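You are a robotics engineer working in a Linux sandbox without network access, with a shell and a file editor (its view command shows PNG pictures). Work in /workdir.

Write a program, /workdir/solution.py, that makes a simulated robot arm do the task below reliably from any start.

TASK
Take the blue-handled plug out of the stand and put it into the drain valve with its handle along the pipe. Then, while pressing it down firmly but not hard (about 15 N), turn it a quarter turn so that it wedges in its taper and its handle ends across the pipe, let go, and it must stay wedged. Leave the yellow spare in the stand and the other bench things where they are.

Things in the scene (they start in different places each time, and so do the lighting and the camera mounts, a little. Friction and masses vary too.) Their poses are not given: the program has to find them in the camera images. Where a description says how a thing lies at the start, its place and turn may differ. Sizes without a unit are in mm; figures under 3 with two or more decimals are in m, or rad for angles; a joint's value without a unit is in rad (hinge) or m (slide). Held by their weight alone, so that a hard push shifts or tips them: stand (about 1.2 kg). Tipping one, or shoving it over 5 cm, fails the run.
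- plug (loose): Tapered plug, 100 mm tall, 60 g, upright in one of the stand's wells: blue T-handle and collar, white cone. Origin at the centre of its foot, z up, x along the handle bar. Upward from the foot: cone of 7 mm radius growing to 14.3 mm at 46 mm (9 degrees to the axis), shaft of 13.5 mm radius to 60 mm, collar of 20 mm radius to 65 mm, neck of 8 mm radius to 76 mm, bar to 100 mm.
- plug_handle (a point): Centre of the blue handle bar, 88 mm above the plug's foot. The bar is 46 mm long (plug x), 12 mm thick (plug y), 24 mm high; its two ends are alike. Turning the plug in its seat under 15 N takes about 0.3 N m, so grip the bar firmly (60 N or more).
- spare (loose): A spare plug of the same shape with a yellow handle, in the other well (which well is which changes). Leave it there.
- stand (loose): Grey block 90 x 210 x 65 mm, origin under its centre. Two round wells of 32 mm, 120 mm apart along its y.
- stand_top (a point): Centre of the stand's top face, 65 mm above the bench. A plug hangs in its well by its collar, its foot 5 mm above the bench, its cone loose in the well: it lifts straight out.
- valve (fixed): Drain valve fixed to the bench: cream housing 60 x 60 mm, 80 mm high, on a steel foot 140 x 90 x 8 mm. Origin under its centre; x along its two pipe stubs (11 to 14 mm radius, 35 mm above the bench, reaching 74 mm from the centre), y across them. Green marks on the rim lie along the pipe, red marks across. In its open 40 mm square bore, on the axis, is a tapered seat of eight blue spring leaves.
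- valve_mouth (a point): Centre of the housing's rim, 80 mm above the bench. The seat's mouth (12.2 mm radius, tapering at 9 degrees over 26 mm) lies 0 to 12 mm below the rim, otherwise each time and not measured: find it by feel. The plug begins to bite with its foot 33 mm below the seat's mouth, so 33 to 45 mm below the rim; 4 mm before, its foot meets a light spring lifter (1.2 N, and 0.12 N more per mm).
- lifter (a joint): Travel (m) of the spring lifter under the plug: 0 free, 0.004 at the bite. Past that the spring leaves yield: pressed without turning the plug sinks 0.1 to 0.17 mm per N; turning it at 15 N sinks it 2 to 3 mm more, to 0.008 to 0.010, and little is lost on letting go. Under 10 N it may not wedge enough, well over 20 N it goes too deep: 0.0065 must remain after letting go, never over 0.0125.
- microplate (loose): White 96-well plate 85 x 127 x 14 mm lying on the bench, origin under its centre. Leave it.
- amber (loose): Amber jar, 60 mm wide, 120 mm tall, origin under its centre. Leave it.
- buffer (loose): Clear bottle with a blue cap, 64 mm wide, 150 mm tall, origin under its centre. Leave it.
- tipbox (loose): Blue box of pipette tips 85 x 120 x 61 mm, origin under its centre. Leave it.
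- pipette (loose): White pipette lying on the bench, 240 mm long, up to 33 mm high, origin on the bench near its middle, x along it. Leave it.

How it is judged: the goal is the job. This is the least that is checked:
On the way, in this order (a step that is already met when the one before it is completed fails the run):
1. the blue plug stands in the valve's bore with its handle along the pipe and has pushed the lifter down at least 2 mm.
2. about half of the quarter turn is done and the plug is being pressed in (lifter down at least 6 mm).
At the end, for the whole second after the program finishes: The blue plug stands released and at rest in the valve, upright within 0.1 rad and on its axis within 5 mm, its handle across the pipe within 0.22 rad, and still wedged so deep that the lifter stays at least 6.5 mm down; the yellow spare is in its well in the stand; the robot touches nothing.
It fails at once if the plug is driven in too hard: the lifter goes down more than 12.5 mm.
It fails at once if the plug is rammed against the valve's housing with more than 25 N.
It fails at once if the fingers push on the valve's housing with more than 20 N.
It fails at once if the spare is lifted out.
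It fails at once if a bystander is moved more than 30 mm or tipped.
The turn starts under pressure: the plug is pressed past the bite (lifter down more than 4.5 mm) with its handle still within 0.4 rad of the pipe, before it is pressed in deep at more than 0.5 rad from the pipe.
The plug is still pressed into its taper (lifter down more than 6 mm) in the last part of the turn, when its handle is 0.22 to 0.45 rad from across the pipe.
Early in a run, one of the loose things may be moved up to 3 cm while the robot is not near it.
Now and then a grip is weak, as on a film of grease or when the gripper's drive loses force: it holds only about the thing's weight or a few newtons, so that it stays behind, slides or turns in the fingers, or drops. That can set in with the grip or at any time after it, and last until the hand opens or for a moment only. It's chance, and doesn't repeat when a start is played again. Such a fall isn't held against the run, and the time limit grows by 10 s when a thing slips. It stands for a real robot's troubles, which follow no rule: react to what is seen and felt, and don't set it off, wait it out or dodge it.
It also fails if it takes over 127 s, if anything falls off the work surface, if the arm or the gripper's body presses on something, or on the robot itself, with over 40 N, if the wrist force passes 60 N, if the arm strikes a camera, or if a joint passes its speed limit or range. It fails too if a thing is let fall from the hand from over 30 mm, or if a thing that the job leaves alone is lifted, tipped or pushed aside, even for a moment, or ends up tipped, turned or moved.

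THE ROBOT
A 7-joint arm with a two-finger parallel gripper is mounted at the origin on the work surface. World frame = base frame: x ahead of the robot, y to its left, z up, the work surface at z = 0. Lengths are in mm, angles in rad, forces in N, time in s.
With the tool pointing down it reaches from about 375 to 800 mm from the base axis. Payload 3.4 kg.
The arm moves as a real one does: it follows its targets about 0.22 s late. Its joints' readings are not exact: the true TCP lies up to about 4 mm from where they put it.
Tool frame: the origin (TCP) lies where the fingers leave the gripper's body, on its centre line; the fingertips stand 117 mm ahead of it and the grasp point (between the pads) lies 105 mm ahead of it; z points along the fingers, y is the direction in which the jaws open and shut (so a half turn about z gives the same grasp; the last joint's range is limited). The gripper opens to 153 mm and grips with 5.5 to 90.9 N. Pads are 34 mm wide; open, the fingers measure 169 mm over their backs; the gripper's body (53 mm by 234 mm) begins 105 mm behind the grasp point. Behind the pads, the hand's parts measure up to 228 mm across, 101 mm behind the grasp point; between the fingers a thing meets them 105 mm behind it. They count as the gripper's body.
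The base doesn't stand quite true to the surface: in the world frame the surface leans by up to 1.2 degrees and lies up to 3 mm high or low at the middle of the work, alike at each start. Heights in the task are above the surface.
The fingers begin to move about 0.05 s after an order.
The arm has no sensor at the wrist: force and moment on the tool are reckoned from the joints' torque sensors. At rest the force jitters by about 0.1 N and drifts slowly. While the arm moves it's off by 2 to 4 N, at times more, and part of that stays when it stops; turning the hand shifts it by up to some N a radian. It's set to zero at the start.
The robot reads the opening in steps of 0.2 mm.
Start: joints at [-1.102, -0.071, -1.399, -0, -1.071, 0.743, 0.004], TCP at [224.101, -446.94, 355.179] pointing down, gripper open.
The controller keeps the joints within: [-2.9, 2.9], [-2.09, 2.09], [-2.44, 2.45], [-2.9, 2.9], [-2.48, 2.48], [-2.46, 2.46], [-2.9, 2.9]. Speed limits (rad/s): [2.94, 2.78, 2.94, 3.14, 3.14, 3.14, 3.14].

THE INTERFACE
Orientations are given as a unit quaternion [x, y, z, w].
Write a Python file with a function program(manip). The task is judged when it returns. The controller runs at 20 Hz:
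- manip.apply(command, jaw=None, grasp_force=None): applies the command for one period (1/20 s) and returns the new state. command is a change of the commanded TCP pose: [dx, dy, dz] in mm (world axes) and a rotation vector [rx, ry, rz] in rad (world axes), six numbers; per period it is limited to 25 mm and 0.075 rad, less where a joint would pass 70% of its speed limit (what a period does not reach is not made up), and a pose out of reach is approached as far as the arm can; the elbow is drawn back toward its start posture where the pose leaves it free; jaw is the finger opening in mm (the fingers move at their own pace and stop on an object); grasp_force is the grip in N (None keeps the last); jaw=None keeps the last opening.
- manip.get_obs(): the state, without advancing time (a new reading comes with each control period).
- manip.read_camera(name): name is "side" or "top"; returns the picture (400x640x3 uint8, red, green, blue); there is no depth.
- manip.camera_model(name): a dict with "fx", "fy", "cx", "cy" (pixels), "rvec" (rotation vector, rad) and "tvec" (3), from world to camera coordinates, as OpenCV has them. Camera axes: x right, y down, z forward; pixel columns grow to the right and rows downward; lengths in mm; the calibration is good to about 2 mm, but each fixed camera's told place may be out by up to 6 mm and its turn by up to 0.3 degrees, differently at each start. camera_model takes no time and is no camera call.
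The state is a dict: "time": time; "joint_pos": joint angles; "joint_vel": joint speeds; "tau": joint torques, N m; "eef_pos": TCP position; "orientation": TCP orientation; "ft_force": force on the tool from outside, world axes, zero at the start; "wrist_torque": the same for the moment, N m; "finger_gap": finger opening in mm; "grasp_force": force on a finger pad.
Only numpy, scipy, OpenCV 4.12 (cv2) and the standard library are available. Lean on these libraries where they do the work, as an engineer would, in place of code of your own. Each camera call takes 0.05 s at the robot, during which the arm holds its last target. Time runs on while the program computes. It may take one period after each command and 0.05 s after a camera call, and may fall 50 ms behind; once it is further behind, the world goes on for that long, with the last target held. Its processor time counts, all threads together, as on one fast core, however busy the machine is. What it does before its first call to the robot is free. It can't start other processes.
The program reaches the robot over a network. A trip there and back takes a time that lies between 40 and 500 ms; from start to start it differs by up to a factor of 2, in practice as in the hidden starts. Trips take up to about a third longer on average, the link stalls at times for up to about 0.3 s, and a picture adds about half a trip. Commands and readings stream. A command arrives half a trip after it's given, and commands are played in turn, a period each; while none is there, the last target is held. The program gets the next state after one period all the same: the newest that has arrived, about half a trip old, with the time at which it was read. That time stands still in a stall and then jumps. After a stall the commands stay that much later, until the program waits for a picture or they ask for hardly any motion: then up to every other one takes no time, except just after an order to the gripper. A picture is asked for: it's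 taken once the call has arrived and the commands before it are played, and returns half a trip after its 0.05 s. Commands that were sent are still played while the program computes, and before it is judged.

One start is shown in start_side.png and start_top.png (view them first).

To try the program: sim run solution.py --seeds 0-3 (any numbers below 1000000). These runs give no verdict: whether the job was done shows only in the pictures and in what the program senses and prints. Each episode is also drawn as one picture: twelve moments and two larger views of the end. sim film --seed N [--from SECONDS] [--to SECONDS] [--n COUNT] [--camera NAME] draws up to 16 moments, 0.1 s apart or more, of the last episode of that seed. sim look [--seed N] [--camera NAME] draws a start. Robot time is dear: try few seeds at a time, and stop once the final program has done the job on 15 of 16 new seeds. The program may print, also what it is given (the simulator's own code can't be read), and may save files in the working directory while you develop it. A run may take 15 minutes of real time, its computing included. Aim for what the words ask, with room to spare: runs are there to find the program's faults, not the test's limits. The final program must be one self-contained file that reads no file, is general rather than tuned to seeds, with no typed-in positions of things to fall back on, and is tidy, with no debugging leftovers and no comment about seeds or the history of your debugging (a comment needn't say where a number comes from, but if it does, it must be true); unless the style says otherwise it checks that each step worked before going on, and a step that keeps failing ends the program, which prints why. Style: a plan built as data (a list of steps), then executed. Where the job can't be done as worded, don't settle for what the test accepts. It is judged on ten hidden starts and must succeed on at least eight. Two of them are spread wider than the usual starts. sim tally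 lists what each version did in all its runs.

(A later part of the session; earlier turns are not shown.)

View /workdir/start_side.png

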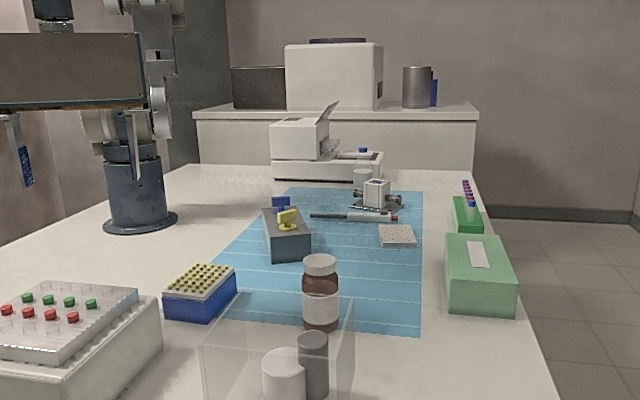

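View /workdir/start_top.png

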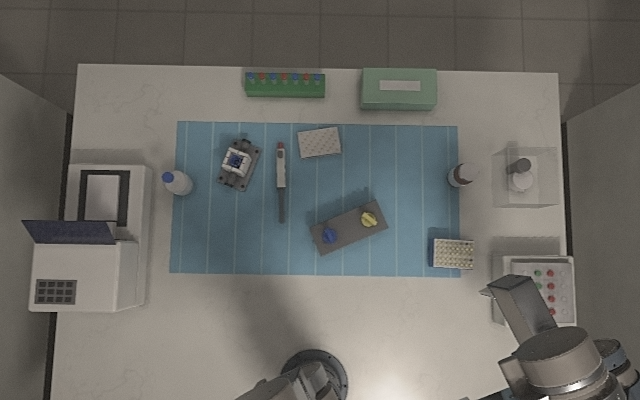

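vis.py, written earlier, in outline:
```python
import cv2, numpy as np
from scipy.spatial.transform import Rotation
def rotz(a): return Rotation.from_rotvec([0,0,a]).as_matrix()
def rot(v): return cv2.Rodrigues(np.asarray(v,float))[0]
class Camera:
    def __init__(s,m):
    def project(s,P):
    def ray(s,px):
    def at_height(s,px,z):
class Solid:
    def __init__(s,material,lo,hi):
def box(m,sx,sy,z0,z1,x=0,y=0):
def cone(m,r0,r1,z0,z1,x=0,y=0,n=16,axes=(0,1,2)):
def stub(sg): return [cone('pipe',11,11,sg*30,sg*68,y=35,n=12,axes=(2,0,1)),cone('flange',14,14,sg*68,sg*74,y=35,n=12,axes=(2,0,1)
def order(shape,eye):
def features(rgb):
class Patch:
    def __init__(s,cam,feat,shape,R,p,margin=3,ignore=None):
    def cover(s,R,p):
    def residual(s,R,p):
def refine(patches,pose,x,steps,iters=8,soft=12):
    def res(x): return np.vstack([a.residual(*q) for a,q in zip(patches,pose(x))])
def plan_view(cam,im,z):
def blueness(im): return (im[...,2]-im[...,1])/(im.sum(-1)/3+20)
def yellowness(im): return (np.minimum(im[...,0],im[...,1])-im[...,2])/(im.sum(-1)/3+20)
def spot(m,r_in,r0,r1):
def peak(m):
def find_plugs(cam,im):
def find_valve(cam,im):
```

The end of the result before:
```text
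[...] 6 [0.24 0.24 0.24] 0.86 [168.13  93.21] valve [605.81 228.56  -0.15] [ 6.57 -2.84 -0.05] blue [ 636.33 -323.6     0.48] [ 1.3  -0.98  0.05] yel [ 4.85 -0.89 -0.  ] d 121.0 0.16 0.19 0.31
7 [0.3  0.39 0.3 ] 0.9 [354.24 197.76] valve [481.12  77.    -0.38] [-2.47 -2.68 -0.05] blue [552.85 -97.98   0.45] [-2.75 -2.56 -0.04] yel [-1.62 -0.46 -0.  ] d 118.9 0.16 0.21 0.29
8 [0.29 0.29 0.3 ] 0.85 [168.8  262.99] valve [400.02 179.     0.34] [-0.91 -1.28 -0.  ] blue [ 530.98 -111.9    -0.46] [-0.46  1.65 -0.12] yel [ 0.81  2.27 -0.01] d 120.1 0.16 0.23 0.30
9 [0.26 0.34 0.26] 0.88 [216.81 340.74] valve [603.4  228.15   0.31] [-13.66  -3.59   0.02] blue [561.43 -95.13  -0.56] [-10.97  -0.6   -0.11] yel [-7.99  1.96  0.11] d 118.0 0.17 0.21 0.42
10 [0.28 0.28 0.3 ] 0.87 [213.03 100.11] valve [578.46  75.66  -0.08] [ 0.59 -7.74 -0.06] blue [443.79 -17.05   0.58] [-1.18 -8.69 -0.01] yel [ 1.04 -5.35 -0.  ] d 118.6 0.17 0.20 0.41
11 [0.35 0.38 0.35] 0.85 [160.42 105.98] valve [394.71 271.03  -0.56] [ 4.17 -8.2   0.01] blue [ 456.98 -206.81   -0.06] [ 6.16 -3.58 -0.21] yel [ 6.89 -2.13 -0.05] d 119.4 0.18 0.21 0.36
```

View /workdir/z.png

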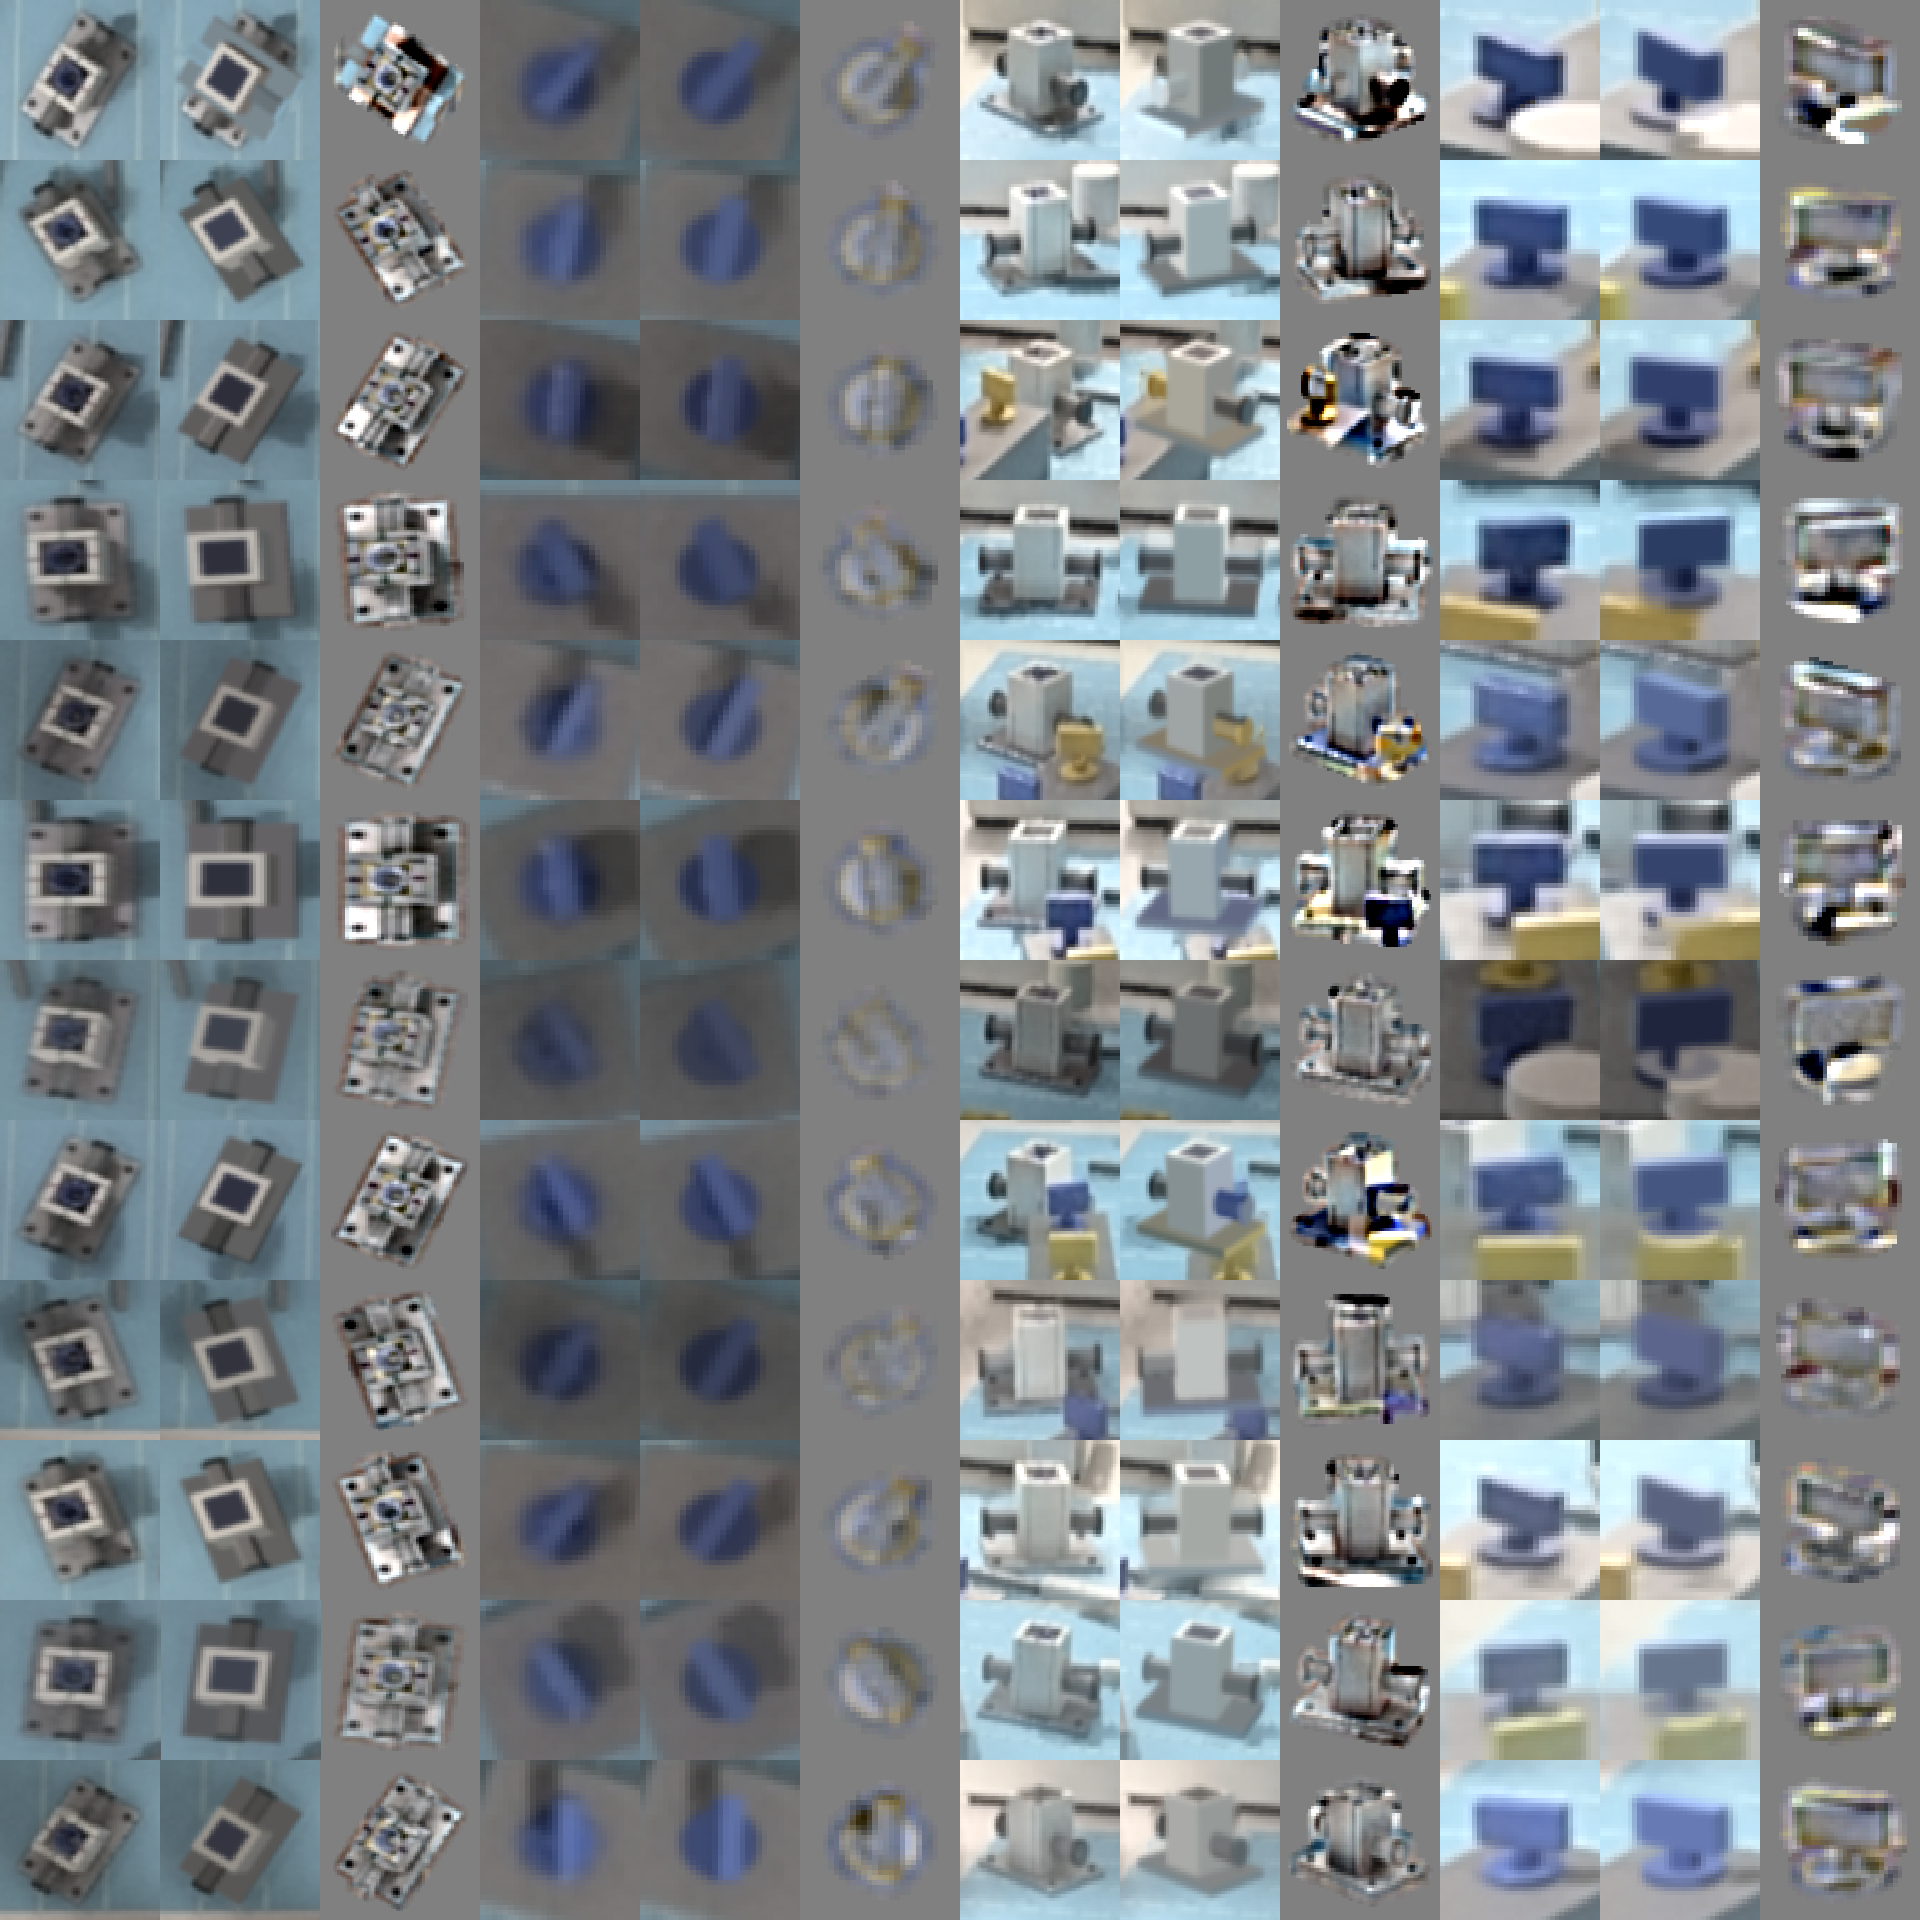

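```bash
cd /workdir; cat > ex1_body.py <<'E'
import pickle
def down(yaw): return rotz(yaw+np.pi)@np.diag([1,-1,-1.])
def program(m):
    T=Camera(m.camera_model('top'))
    o=m.get_obs(); log=[]; shots=[]
    st=dict(p=o['eef_pos'].copy(),R=Rotation.from_quat(o['orientation']).as_matrix(),tag='')
    def step(p,R,**k):
        o=m.apply(np.r_[p-st['p'],Rotation.from_matrix(R@st['R'].T).as_rotvec()],**k); st['p']=p;st['R']=R
        log.append((st['tag'],p.copy(),R.copy(),o)); return o
    def hold(n,**k):
        for i in range(n): o=step(st['p'],st['R'],**k)
        return o
    def go(g,R,v=200,**k):
        g0=st['p']+st['R'][:,2]*105;R0=st['R'];w=Rotation.from_matrix(R@R0.T).as_rotvec()
        n=int(max(np.linalg.norm(g-g0)/v,np.linalg.norm(w)/.8,.4)*1.5*20)
        for i in range(1,n+1):
            s=i/n;s=s*s*(3-2*s);Ri=rot(w*s)@R0
            step(g0+(g-g0)*s-Ri[:,2]*105,Ri,**k)
    def shot(tag):
        hold(8); a=m.read_camera('top');b=m.read_camera('side'); o=hold(1); shots.append((tag,a,b,o))
    shot('start'); it=shots[0][1]; ft=features(it)
    s,pb,py=find_plugs(T,it); sv,pv,av=find_valve(T,it)
    p=np.array([*pb,5]);angs=np.arange(-6,6)*np.pi/12;sc=[]
    for a in angs:
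        P=Patch(T,ft,HANDLE,rotz(a),p); r=P.residual(rotz(a),p); sc.append((r*r).sum()/P.use.sum())
    x=[*pb,angs[np.argmin(sc)]];P=Patch(T,ft,HANDLE,rotz(x[2]),p)
    x,c=refine([P],lambda x:[(rotz(x[2]),np.array([x[0],x[1],5]))],x,[1,1,.05])
    R=down(x[2]);st['tag']='go'
    go(np.array([x[0],x[1],160]),R,jaw=0);shot('closed')
    go(np.array([x[0],x[1],160]),down(np.pi/2),jaw=12);shot('closed90')
    go(np.array([x[0],x[1],160]),R,jaw=50);shot('open')
    st['tag']='down';go(np.array([x[0],x[1],97]),R,v=60);shot('low')
    st['tag']='close'
    for j in np.arange(40,5,-.7): hold(1,jaw=j,grasp_force=6)
    hold(20,jaw=0);st['tag']='firm';hold(20,grasp_force=80);shot('grip')
    st['tag']='lift';go(np.array([x[0],x[1],200]),R,v=80);shot('lift')
    g=np.array([*pv,195]);st['tag']='carry'
    go(g,down(0));shot('v0')
    go(g,down(np.pi/2));shot('v90')
    go(g,rot([0,-.5,0])@down(np.pi/2));shot('v90tilt')
    go(g,rot([-.5,0,0])@down(0));shot('v0tilt')
    go(g,rot([.5,0,0])@down(0));shot('v0tilt2')
    pickle.dump(dict(log=log,shots=shots,x=x,pv=pv,cam={n:m.camera_model(n) for n in('top','side')}),open('/workdir/data/ex1.pkl','wb'))
E
cat vis.py ex1_body.py > ex1.py; sim run ex1.py --seeds 4
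cat > v1.py <<'E'
from vis import *
import pickle
np.set_printoptions(precision=2,suppress=True,linewidth=170)
d=pickle.load(open('data/ex1.pkl','rb'));C={n:Camera(c) for n,c in d['cam'].items()}
t=[]
for tag,a,b,o in d['shots'][1:]:
    g=o['eef_pos']+Rotation.from_quat(o['orientation']).as_matrix()[:,2]*105
    r=[]
    for n,im,h in(('top',a,80),('side',b,48)):
        u=C[n].project(g); c=cv2.getRectSubPix(im,(2*h,2*h),tuple(np.round(u)-.5))
        c=cv2.resize(c[...,::-1],(384,384),interpolation=cv2.INTER_CUBIC);cv2.circle(c,(192,192),2,(0,0,255));cv2.putText(c,tag,(5,20),0,.7,(0,0,255));r.append(c)
    t.append(np.vstack(r))
t+=[t[0]*0]*(12-len(t))
cv2.imwrite('z.png',np.vstack([np.hstack(t[:6]),np.hstack(t[6:])]))
for i,(tag,p,R,o) in enumerate(d['log']):
    if i%6==0 or tag in('close',) and i%2==0: print(i,tag,'%.2f'%o['time'],p,o['eef_pos']-p,o['ft_force'],o['wrist_torque'],'%.1f %.1f'%(o['finger_gap'],o['grasp_force']))
E
python3 v1.py
```

View /workdir/z.png

```text
seed 4: ran (55.83 s, 0.37 s of it while the program computed)
  peaks (forces smoothed over 0.04 s; joint_speed as a share of its limit): {'wrist_N': 4.68, 'joint_speed': 0.35}
seed 4 drawn, picture: /workdir/pics/film_13_4.png
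1 run
0  0.00 [ 224.11 -446.89  355.  ] [0. 0. 0.] [0. 0. 0.] [ 0.01 -0.01  0.01] 153.0 0.0
6  0.11 [ 224.11 -446.89  355.  ] [-0.   -0.    0.01] [0.04 0.02 0.05] [-0.01 -0.01  0.  ] 153.0 0.0
12 go 2.20 [ 228.55 -443.95  353.68] [-4.44 -2.95  1.32] [0.04 0.05 0.03] [0.01 0.   0.01] 153.0 0.0
18 go 2.50 [ 249.77 -429.88  347.41] [-25.66 -17.02   7.59] [0.04 0.03 0.05] [-0.  0. -0.] 153.0 0.0
24 go 2.79 [ 284.47 -406.87  337.15] [-58.7  -39.19  17.72] [-0.59  0.09  0.35] [0.01 0.07 0.01] 107.1 0.0
30 go 3.09 [ 328.16 -377.9   324.24] [-86.78 -57.77  25.86] [-1.24 -1.03  0.81] [-0.16  0.12 -0.07] 40.5 0.0
36 go 3.39 [ 376.34 -345.95  310.  ] [-104.99  -69.5    31.16] [ 0.83 -0.71  0.13] [-0.11 -0.13 -0.02] 0.5 0.0
42 go 3.67 [ 424.52 -314.01  295.76] [-115.11  -76.27   34.89] [-0.41 -0.34 -0.37] [-0.03  0.07 -0.02] 0.5 0.0
48 go 3.97 [ 468.2  -285.04  282.84] [-113.71  -75.3    34.41] [ 0.03 -1.11  0.58] [-0.16 -0.03 -0.06] 0.5 0.0
54 go 4.30 [ 502.9  -262.03  272.58] [-95.09 -62.32  28.07] [ 0.98 -2.2  -0.14] [-0.34 -0.15 -0.13] 0.5 0.0
60 go 4.60 [ 524.12 -247.96  266.31] [-90.07 -59.7   26.87] [-0.81 -0.83  0.49] [-0.1   0.05 -0.01] 0.5 0.0
66 go 4.90 [ 528.56 -245.02  265.  ] [-57.32 -38.63  17.18] [ 1.89 -0.47  0.  ] [-0.08 -0.28 -0.04] 0.5 0.0
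72 go 5.19 [ 528.56 -245.02  265.  ] [-25.07 -16.87   7.57] [ 1.33 -1.13  1.  ] [-0.17 -0.25 -0.08] 0.5 0.0
78 go 7.10 [ 528.56 -245.02  265.  ] [-0.02 -0.06  0.18] [ 0.71 -1.28  0.32] [-0.17 -0.12 -0.08] 0.5 0.0
84 go 7.40 [ 528.56 -245.02  265.  ] [-0.02 -0.06  0.18] [ 0.82 -1.19  0.29] [-0.17 -0.13 -0.07] 0.5 0.0
90 go 7.70 [ 528.56 -245.02  265.  ] [ 0.01 -0.07  0.23] [ 0.65 -1.24 -0.47] [-0.19 -0.06 -0.08] 11.9 0.0
96 go 7.99 [ 528.56 -245.02  265.  ] [ 0.02 -0.08  0.19] [ 1.83  0.04 -0.12] [ 0.01 -0.27 -0.03] 11.9 0.0
102 go 8.28 [ 528.56 -245.02  265.  ] [ 0.05 -0.09  0.22] [ 1.69 -0.28  0.56] [-0.03 -0.28 -0.06] 11.9 0.0
108 go 8.60 [ 528.56 -245.02  265.  ] [ 0.08 -0.11  0.24] [ 1.8 -1.6  0.1] [-0.22 -0.27 -0.13] 11.9 0.0
114 go 8.89 [ 528.56 -245.02  265.  ] [ 0.11 -0.12  0.25] [ 2.82 -1.11  1.24] [-0.13 -0.48 -0.16] 11.9 0.0
120 go 9.20 [ 528.56 -245.02  265.  ] [ 0.15 -0.14  0.27] [ 2.24 -0.36  0.9 ] [-0.02 -0.37 -0.13] 11.9 0.0
126 go 9.50 [ 528.56 -245.02  265.  ] [ 0.16 -0.15  0.27] [ 2.75 -0.65  0.5 ] [-0.06 -0.43 -0.16] 11.9 0.0
132 go 9.78 [ 528.56 -245.02  265.  ] [ 0.16 -0.15  0.27] [ 3.76 -0.52 -0.3 ] [-0.08 -0.57 -0.22] 11.9 0.0
138 go 10.10 [ 528.56 -245.02  265.  ] [ 0.16 -0.15  0.27] [ 3.7   0.99 -0.03] [ 0.14 -0.56 -0.21] 11.9 0.0
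144 go 10.40 [ 528.56 -245.02  265.  ] [ 0.17 -0.15  0.27] [2.85 0.01 0.84] [ 0.04 -0.41 -0.15] 11.9 0.0
150 go 10.69 [ 528.56 -245.02  265.  ] [ 0.18 -0.15  0.27] [3.4  1.41 0.2 ] [ 0.24 -0.51 -0.21] 11.9 0.0
156 go 11.00 [ 528.56 -245.02  265.  ] [ 0.12 -0.13  0.26] [3.77 1.83 0.43] [ 0.3  -0.55 -0.24] 11.9 0.0
162 go 12.90 [ 528.56 -245.02  265.  ] [-0.01 -0.05  0.18] [4.01 2.44 0.78] [ 0.41 -0.59 -0.27] 11.9 0.0
168 go 13.20 [ 528.56 -245.02  265.  ] [-0.01 -0.05  0.18] [4.03 2.45 0.84] [ 0.42 -0.58 -0.27] 11.9 0.0
174 go 13.49 [ 528.56 -245.02  265.  ] [-0.01 -0.05  0.19] [4.07 2.34 0.6 ] [ 0.39 -0.6  -0.27] 49.2 0.0
180 go 13.80 [ 528.56 -245.02  265.  ] [-0.01 -0.05  0.17] [ 4.63  1.86 -0.08] [ 0.29 -0.7  -0.28] 50.0 0.0
186 go 14.10 [ 528.56 -245.02  265.  ] [-0.01 -0.05  0.18] [4.31 0.78 0.8 ] [ 0.17 -0.64 -0.25] 50.0 0.0
192 go 14.40 [ 528.56 -245.02  265.  ] [ 0.04 -0.07  0.18] [ 4.17  1.25 -0.07] [ 0.2  -0.62 -0.25] 50.0 0.0
198 go 14.69 [ 528.56 -245.02  265.  ] [ 0.06 -0.08  0.17] [4.17 0.32 0.41] [ 0.08 -0.64 -0.24] 50.0 0.0
204 go 14.99 [ 528.56 -245.02  265.  ] [ 0.07 -0.09  0.17] [ 3.46 -0.18  0.31] [-0.01 -0.53 -0.2 ] 50.0 0.0
210 go 15.29 [ 528.56 -245.02  265.  ] [ 0.09 -0.1   0.17] [ 3.43 -0.43 -0.31] [-0.08 -0.52 -0.19] 50.0 0.0
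216 go 15.59 [ 528.56 -245.02  265.  ] [ 0.11 -0.11  0.17] [ 2.81 -0.79  0.87] [-0.07 -0.46 -0.16] 50.0 0.0
222 go 15.90 [ 528.56 -245.02  265.  ] [ 0.13 -0.11  0.17] [ 2.39 -1.01  0.78] [-0.12 -0.39 -0.13] 50.0 0.0
228 go 16.20 [ 528.56 -245.02  265.  ] [ 0.14 -0.12  0.17] [ 0.88 -0.84 -0.45] [-0.13 -0.12 -0.07] 50.0 0.0
234 go 16.50 [ 528.56 -245.02  265.  ] [ 0.12 -0.1   0.16] [ 1.73 -0.51  1.1 ] [-0.07 -0.32 -0.06] 50.0 0.0
240 go 16.80 [ 528.56 -245.02  265.  ] [ 0.12 -0.11  0.16] [ 1.8  -1.1   0.19] [-0.16 -0.29 -0.08] 50.0 0.0
246 down 18.72 [ 528.56 -245.02  260.61] [-0.02 -0.04  4.57] [ 1.18 -0.62  0.5 ] [-0.09 -0.2  -0.05] 50.0 0.0
252 down 19.03 [ 528.56 -245.02  246.83] [-0.02 -0.04 18.35] [ 1.17 -0.72  0.61] [-0.1  -0.2  -0.05] 50.0 0.0
258 down 19.32 [ 528.56 -245.02  228.94] [-0.14  0.01 34.89] [ 1.69 -0.4   0.95] [-0.06 -0.3  -0.04] 50.0 0.0
264 down 19.62 [ 528.56 -245.02  212.42] [-0.08 -0.02 40.46] [2.   0.71 1.82] [ 0.14 -0.38  0.03] 50.0 0.0
270 down 19.93 [ 528.56 -245.02  202.75] [-0.08 -0.02 33.32] [1.72 1.35 2.18] [ 0.23 -0.38  0.07] 50.0 0.0
276 down 20.23 [ 528.56 -245.02  202.  ] [-0.08 -0.02 16.35] [2.08 0.1  2.02] [ 0.03 -0.43 -0.02] 50.0 0.0
282 close 22.12 [ 528.56 -245.02  202.  ] [-0.01 -0.05  0.19] [1.2  0.01 2.39] [ 0.02 -0.31 -0.01] 50.0 0.0
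284 close 22.23 [ 528.56 -245.02  202.  ] [-0.01 -0.05  0.19] [1.21 0.02 2.45] [ 0.03 -0.32 -0.01] 50.0 0.0
286 close 22.32 [ 528.56 -245.02  202.  ] [-0.01 -0.05  0.18] [1.14 0.02 2.49] [ 0.04 -0.32 -0.01] 50.0 0.0
288 close 22.41 [ 528.56 -245.02  202.  ] [-0.01 -0.05  0.18] [1.16 0.12 2.43] [ 0.03 -0.31 -0.  ] 50.0 0.0
290 close 22.52 [ 528.56 -245.02  202.  ] [-0.01 -0.05  0.19] [1.21 0.04 2.43] [ 0.04 -0.31 -0.01] 50.0 0.0
292 close 22.62 [ 528.56 -245.02  202.  ] [-0.01 -0.05  0.18] [1.16 0.06 2.43] [ 0.04 -0.32 -0.02] 50.0 0.0
294 close 22.72 [ 528.56 -245.02  202.  ] [-0.01 -0.05  0.18] [1.16 0.01 2.44] [ 0.04 -0.32 -0.01] 41.8 0.0
296 close 22.82 [ 528.56 -245.02  202.  ] [-0.01 -0.05  0.18] [1.13 0.03 2.36] [ 0.03 -0.33 -0.01] 38.5 0.0
298 close 22.91 [ 528.56 -245.02  202.  ] [-0.01 -0.05  0.18] [1.22 0.04 2.45] [ 0.03 -0.32 -0.01] 37.0 0.0
300 close 23.01 [ 528.56 -245.02  202.  ] [-0.01 -0.05  0.19] [1.21 0.02 2.42] [ 0.03 -0.31 -0.01] 35.6 0.0
302 close 23.12 [ 528.56 -245.02  202.  ] [-0.01 -0.05  0.18] [ 1.19 -0.01  2.42] [ 0.03 -0.31 -0.01] 34.1 0.0
304 close 23.21 [ 528.56 -245.02  202.  ] [-0.01 -0.05  0.19] [1.18 0.02 2.48] [ 0.03 -0.33 -0.01] 32.8 0.0
306 close 23.32 [ 528.56 -245.02  202.  ] [ 0.02 -0.06  0.18] [1.05 0.02 2.48] [ 0.03 -0.3  -0.01] 31.3 0.0
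308 close 23.42 [ 528.56 -245.02  202.  ] [ 0.02 -0.06  0.19] [0.99 0.   2.45] [ 0.03 -0.3  -0.01] 29.9 0.0
310 close 23.52 [ 528.56 -245.02  202.  ] [ 0.02 -0.06  0.16] [ 1.16 -0.04  2.49] [ 0.02 -0.31 -0.01] 28.5 0.0
312 close 23.62 [ 528.56 -245.02  202.  ] [ 0.02 -0.06  0.13] [ 1.15 -0.04  2.35] [ 0.02 -0.3  -0.01] 27.2 0.0
314 close 23.73 [ 528.56 -245.02  202.  ] [ 0.02 -0.06  0.11] [ 1.05 -0.09  2.42] [ 0.02 -0.3  -0.01] 25.8 0.0
316 close 23.81 [ 528.56 -245.02  202.  ] [ 0.02 -0.06  0.11] [ 1.03 -0.09  2.38] [ 0.02 -0.29 -0.02] 24.6 0.0
318 close 23.92 [ 528.56 -245.02  202.  ] [ 0.02 -0.07  0.12] [ 1.01 -0.04  2.43] [ 0.02 -0.29 -0.02] 23.1 0.0
320 close 24.02 [ 528.56 -245.02  202.  ] [ 0.03 -0.07  0.11] [ 1.   -0.05  2.43] [ 0.02 -0.29 -0.01] 21.7 0.0
322 close 24.10 [ 528.56 -245.02  202.  ] [ 0.04 -0.07  0.11] [1.15 0.1  2.4 ] [ 0.04 -0.31 -0.02] 20.5 0.0
324 close 24.23 [ 528.56 -245.02  202.  ] [ 0.04 -0.07  0.12] [ 0.97 -0.01  2.41] [ 0.04 -0.29 -0.02] 18.9 0.1
326 close 24.31 [ 528.56 -245.02  202.  ] [ 0.04 -0.07  0.11] [1.02 0.06 2.35] [ 0.06 -0.3  -0.01] 17.7 0.1
328 close 24.43 [ 528.56 -245.02  202.  ] [ 0.04 -0.07  0.11] [1.02 0.02 2.33] [ 0.06 -0.29 -0.01] 16.0 0.1
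330 close 24.52 [ 528.56 -245.02  202.  ] [ 0.07 -0.03  0.13] [1.45 1.07 3.51] [ 0.31 -0.39 -0.01] 14.6 0.6
332 close 24.62 [ 528.56 -245.02  202.  ] [0.06 0.04 0.12] [1.8  1.39 3.71] [ 0.37 -0.46 -0.  ] 13.3 0.8
334 close 24.73 [ 528.56 -245.02  202.  ] [0.07 0.09 0.11] [2.31 2.29 3.2 ] [ 0.65 -0.62  0.01] 12.5 6.0
336 close 24.82 [ 528.56 -245.02  202.  ] [0.07 0.1  0.11] [2.44 2.25 3.15] [ 0.63 -0.64  0.  ] 12.5 6.0
338 close 24.90 [ 528.56 -245.02  202.  ] [0.06 0.1  0.1 ] [2.41 2.32 3.19] [ 0.63 -0.64 -0.  ] 12.5 6.0
340 close 25.02 [ 528.56 -245.02  202.  ] [0.06 0.1  0.1 ] [2.49 2.27 3.3 ] [ 0.63 -0.64  0.  ] 12.5 6.0
342 close 25.12 [ 528.56 -245.02  202.  ] [0.06 0.11 0.1 ] [2.5  2.28 3.28] [ 0.63 -0.66  0.  ] 12.5 6.0
344 close 25.20 [ 528.56 -245.02  202.  ] [0.06 0.11 0.1 ] [2.45 2.19 3.07] [ 0.62 -0.65  0.01] 12.5 6.0
346 close 25.32 [ 528.56 -245.02  202.  ] [0.06 0.11 0.12] [2.27 2.01 2.62] [ 0.57 -0.63 -0.  ] 12.5 6.0
348 close 25.42 [ 528.56 -245.02  202.  ] [0.06 0.1  0.12] [2.29 1.98 2.5 ] [ 0.57 -0.61 -0.  ] 12.5 6.0
350 close 25.52 [ 528.56 -245.02  202.  ] [0.06 0.1  0.13] [2.29 1.86 2.28] [ 0.54 -0.61  0.  ] 12.5 6.0
354 firm 25.73 [ 528.56 -245.02  202.  ] [0.06 0.1  0.14] [2.3  1.8  1.92] [ 0.53 -0.61 -0.  ] 12.5 6.0
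360 firm 26.02 [ 528.56 -245.02  202.  ] [0.05 0.1  0.15] [2.26 1.8  1.61] [ 0.52 -0.61  0.  ] 12.5 6.0
366 firm 26.32 [ 528.56 -245.02  202.  ] [-0.13 -0.12  0.08] [2.08 0.18 0.8 ] [ 0.04 -0.39 -0.01] 11.8 79.5
372 firm 26.62 [ 528.56 -245.02  202.  ] [-0.13 -0.12  0.08] [2.   0.16 0.84] [ 0.04 -0.37 -0.01] 11.8 79.5
378 firm 26.91 [ 528.56 -245.02  202.  ] [-0.13 -0.12  0.08] [1.95 0.23 0.76] [ 0.04 -0.37 -0.01] 11.8 79.5
384 lift 28.82 [ 528.56 -245.02  205.18] [-0.05 -0.05 -3.05] [ 1.98 -0.08  0.84] [ 0.   -0.37 -0.03] 11.8 79.5
390 lift 29.11 [ 528.56 -245.02  219.64] [ -0.04  -0.06 -17.51] [ 1.95 -0.03  0.94] [ 0.01 -0.37 -0.03] 11.8 79.5
396 lift 29.41 [ 528.56 -245.02  241.4 ] [  0.15  -0.15 -38.62] [ 1.67 -0.02 -0.15] [ 0.01 -0.27 -0.02] 11.8 79.5
402 lift 29.71 [ 528.56 -245.02  265.6 ] [  0.05  -0.1  -52.43] [ 1.66 -0.4  -3.11] [-0.09 -0.09 -0.04] 11.8 79.5
408 lift 30.01 [ 528.56 -245.02  287.36] [  0.11  -0.13 -55.02] [ 2.28 -0.03 -2.34] [-0.02 -0.24 -0.03] 11.8 79.5
414 lift 30.32 [ 528.56 -245.02  301.82] [  0.15  -0.14 -45.45] [ 2.25  0.59 -3.36] [ 0.04 -0.17  0.01] 11.8 79.5
420 lift 30.62 [ 528.56 -245.02  305.  ] [  0.14  -0.14 -25.75] [ 1.57  0.64 -2.11] [ 0.08 -0.13  0.02] 11.8 79.5
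426 lift 30.93 [ 528.56 -245.02  305.  ] [ 0.12 -0.13 -7.86] [ 1.88 -0.16 -2.51] [-0.05 -0.15 -0.03] 11.8 79.5
432 carry 32.85 [ 526.71 -235.99  304.87] [ 1.81 -9.05  0.31] [ 1.59 -1.09 -2.93] [-0.2  -0.09 -0.07] 11.8 79.5
438 carry 33.13 [ 520.37 -204.99  304.4 ] [  8.15 -40.06   0.77] [ 1.61 -1.14 -2.96] [-0.19 -0.09 -0.08] 11.8 79.5
444 carry 33.44 [ 510.78 -158.16  303.7 ] [ 16.92 -83.3    2.01] [ 2.93 -1.86 -1.55] [-0.27 -0.38 -0.12] 11.8 79.5
450 carry 33.74 [ 499.3  -102.07  302.87] [  23.72 -115.94    1.92] [ 2.55 -2.17 -0.29] [-0.32 -0.39 -0.14] 11.8 79.5
456 carry 34.05 [487.27 -43.24 301.99] [  27.35 -132.31    2.33] [ 2.85 -2.43 -0.66] [-0.37 -0.41 -0.18] 11.8 79.5
462 carry 34.33 [476.01  11.77 301.17] [  28.56 -137.47    2.41] [ 3.05 -2.46 -0.12] [-0.35 -0.49 -0.19] 11.8 79.5
468 carry 34.65 [466.87  56.41 300.5 ] [  25.12 -120.84    2.17] [ 2.59 -1.99 -0.39] [-0.31 -0.4  -0.17] 11.8 79.5
474 carry 34.92 [461.2   84.14 300.09] [ 19.99 -96.35   1.79] [ 3.24 -1.96 -0.4 ] [-0.3  -0.5  -0.19] 11.8 79.5
480 carry 35.25 [460.  90. 300.] [ 10.04 -48.86   1.07] [ 3.43 -1.91 -0.64] [-0.3  -0.49 -0.22] 11.8 79.5
486 carry 35.55 [460.  90. 300.] [  3.21 -15.03   0.47] [ 1.94 -1.75 -0.78] [-0.3  -0.27 -0.17] 11.8 79.5
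492 carry 37.27 [460.  90. 300.] [ 0.06 -0.06  0.18] [ 3.45 -1.2  -0.57] [-0.19 -0.52 -0.17] 11.8 79.5
498 carry 37.75 [460.  90. 300.] [ 0.   -0.07  0.18] [ 3.56 -1.14 -0.73] [-0.18 -0.53 -0.17] 11.8 79.5
504 carry 38.06 [460.  90. 300.] [-0.   -0.07  0.16] [ 3.34 -1.35 -0.51] [-0.19 -0.5  -0.17] 11.8 79.5
510 carry 38.36 [460.  90. 300.] [-0.   -0.07  0.2 ] [ 3.71 -2.4  -0.16] [-0.36 -0.57 -0.24] 11.8 79.5
516 carry 38.63 [460.  90. 300.] [-0.   -0.07  0.2 ] [ 3.95 -1.34  0.09] [-0.19 -0.61 -0.23] 11.8 79.5
522 carry 38.96 [460.  90. 300.] [-0.   -0.07  0.2 ] [ 4.23 -1.39 -1.61] [-0.25 -0.62 -0.26] 11.8 79.5
528 carry 39.25 [460.  90. 300.] [-0.   -0.08  0.2 ] [ 4.04 -1.4  -0.47] [-0.21 -0.62 -0.24] 11.8 79.5
534 carry 39.55 [460.  90. 300.] [-0.   -0.07  0.2 ] [ 4.85 -0.73 -1.42] [-0.15 -0.73 -0.28] 11.8 79.5
540 carry 39.86 [460.  90. 300.] [ 0.   -0.07  0.21] [ 5.18  0.29 -0.54] [ 0.03 -0.79 -0.29] 11.8 79.5
546 carry 40.16 [460.  90. 300.] [ 0.   -0.07  0.21] [ 5.6   0.48 -0.49] [ 0.08 -0.85 -0.3 ] 11.8 79.5
552 carry 40.46 [460.  90. 300.] [ 0.   -0.07  0.23] [ 4.68 -0.54 -0.96] [-0.1  -0.73 -0.21] 11.8 79.5
558 carry 42.35 [453.38  90.   299.79] [ 6.61 -0.05  0.4 ] [ 5.82  0.22 -0.39] [ 0.05 -0.87 -0.28] 11.8 79.5
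564 carry 42.65 [429.82  90.   295.57] [30.16 -0.05  4.62] [ 5.81  0.2  -0.4 ] [ 0.04 -0.88 -0.28] 11.8 79.5
570 carry 42.95 [411.25  90.   288.  ] [47.3  -0.2  12.19] [ 5.31  1.05 -0.46] [ 0.17 -0.73 -0.25] 11.8 79.5
576 carry 43.25 [409.66  90.   287.15] [30.71 -0.39 11.3 ] [ 4.38  2.03 -1.38] [ 0.29 -0.37 -0.19] 11.8 79.5
582 carry 45.17 [409.66  90.07 287.15] [-0.01 -0.11  0.19] [ 4.47  2.66 -0.37] [ 0.4   0.08 -0.09] 11.8 79.5
588 carry 45.47 [409.76  93.18 287.15] [-0.11 -3.22  0.18] [ 4.4   2.59 -0.33] [ 0.4   0.08 -0.09] 11.8 79.5
594 carry 45.77 [410.68 100.07 287.15] [ -0.99 -10.13   0.24] [ 4.13  2.69 -0.21] [ 0.43  0.11 -0.06] 11.8 79.5
600 carry 46.07 [413.54 109.38 287.15] [ -4.28 -18.14  -0.33] [ 3.21  2.12 -0.61] [ 0.35  0.27 -0.05] 11.8 79.5
606 carry 46.38 [419.14 119.41 287.15] [ -9.45 -22.36  -0.44] [3.83 1.57 0.9 ] [ 0.41  0.09 -0.06] 11.8 79.5
612 carry 46.67 [427.41 128.36 287.15] [-15.79 -22.8   -0.52] [4.74 0.96 1.67] [ 0.44 -0.13 -0.09] 11.8 79.5
618 carry 46.98 [437.26 134.91 287.15] [-21.25 -19.58  -0.39] [ 4.71 -0.04  1.18] [ 0.41 -0.17 -0.08] 11.8 79.5
624 carry 47.27 [447.02 138.64 287.15] [-23.69 -13.7   -0.15] [3.55 0.24 0.86] [ 0.55 -0.09  0.  ] 11.8 79.5
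630 carry 47.57 [454.89 140.08 287.15] [-22.25  -7.46   0.28] [3.21 0.85 0.14] [ 0.74 -0.13  0.09] 11.8 79.5
636 carry 47.88 [459.39 140.34 287.15] [-16.48  -2.54   0.24] [3.64 0.37 0.68] [ 0.71 -0.35  0.11] 11.8 79.5
642 carry 48.17 [460.   140.34 287.15] [-8.43 -0.25  0.17] [ 2.55 -0.62 -0.66] [ 0.65 -0.24  0.05] 11.8 79.5
648 carry 50.10 [460.   140.34 287.15] [-0.02 -0.05  0.18] [3.6  0.82 1.25] [ 0.79 -0.62  0.2 ] 11.8 79.5
654 carry 50.41 [460.   133.74 290.46] [-0.01  6.55 -3.13] [3.62 0.79 1.14] [ 0.79 -0.62  0.19] 11.8 79.5
660 carry 50.69 [460.   116.25 296.67] [-0.01 24.04 -9.34] [3.62 0.77 1.17] [ 0.79 -0.62  0.19] 11.8 79.5
666 carry 51.00 [460.    92.13 299.98] [  0.15  45.41 -11.4 ] [ 4.18  0.06 -0.07] [ 0.66 -0.66  0.14] 11.8 79.5
672 carry 51.30 [460.    67.45 297.55] [-0.21 55.45 -3.04] [ 2.81  1.29 -0.01] [ 0.66 -0.47  0.09] 11.8 79.5
678 carry 51.60 [460.    48.52 291.46] [-0.62 52.56  7.82] [4.16 0.67 0.36] [ 0.3  -0.69 -0.04] 11.8 79.5
684 carry 51.90 [460.    39.86 287.25] [-1.1  37.09 11.74] [3.8  0.72 0.06] [-0.04 -0.57 -0.15] 11.8 79.5
690 carry 52.21 [460.    39.66 287.15] [-0.33 14.58  7.42] [ 2.88  0.79 -1.49] [-0.46 -0.32 -0.18] 11.8 79.5
```

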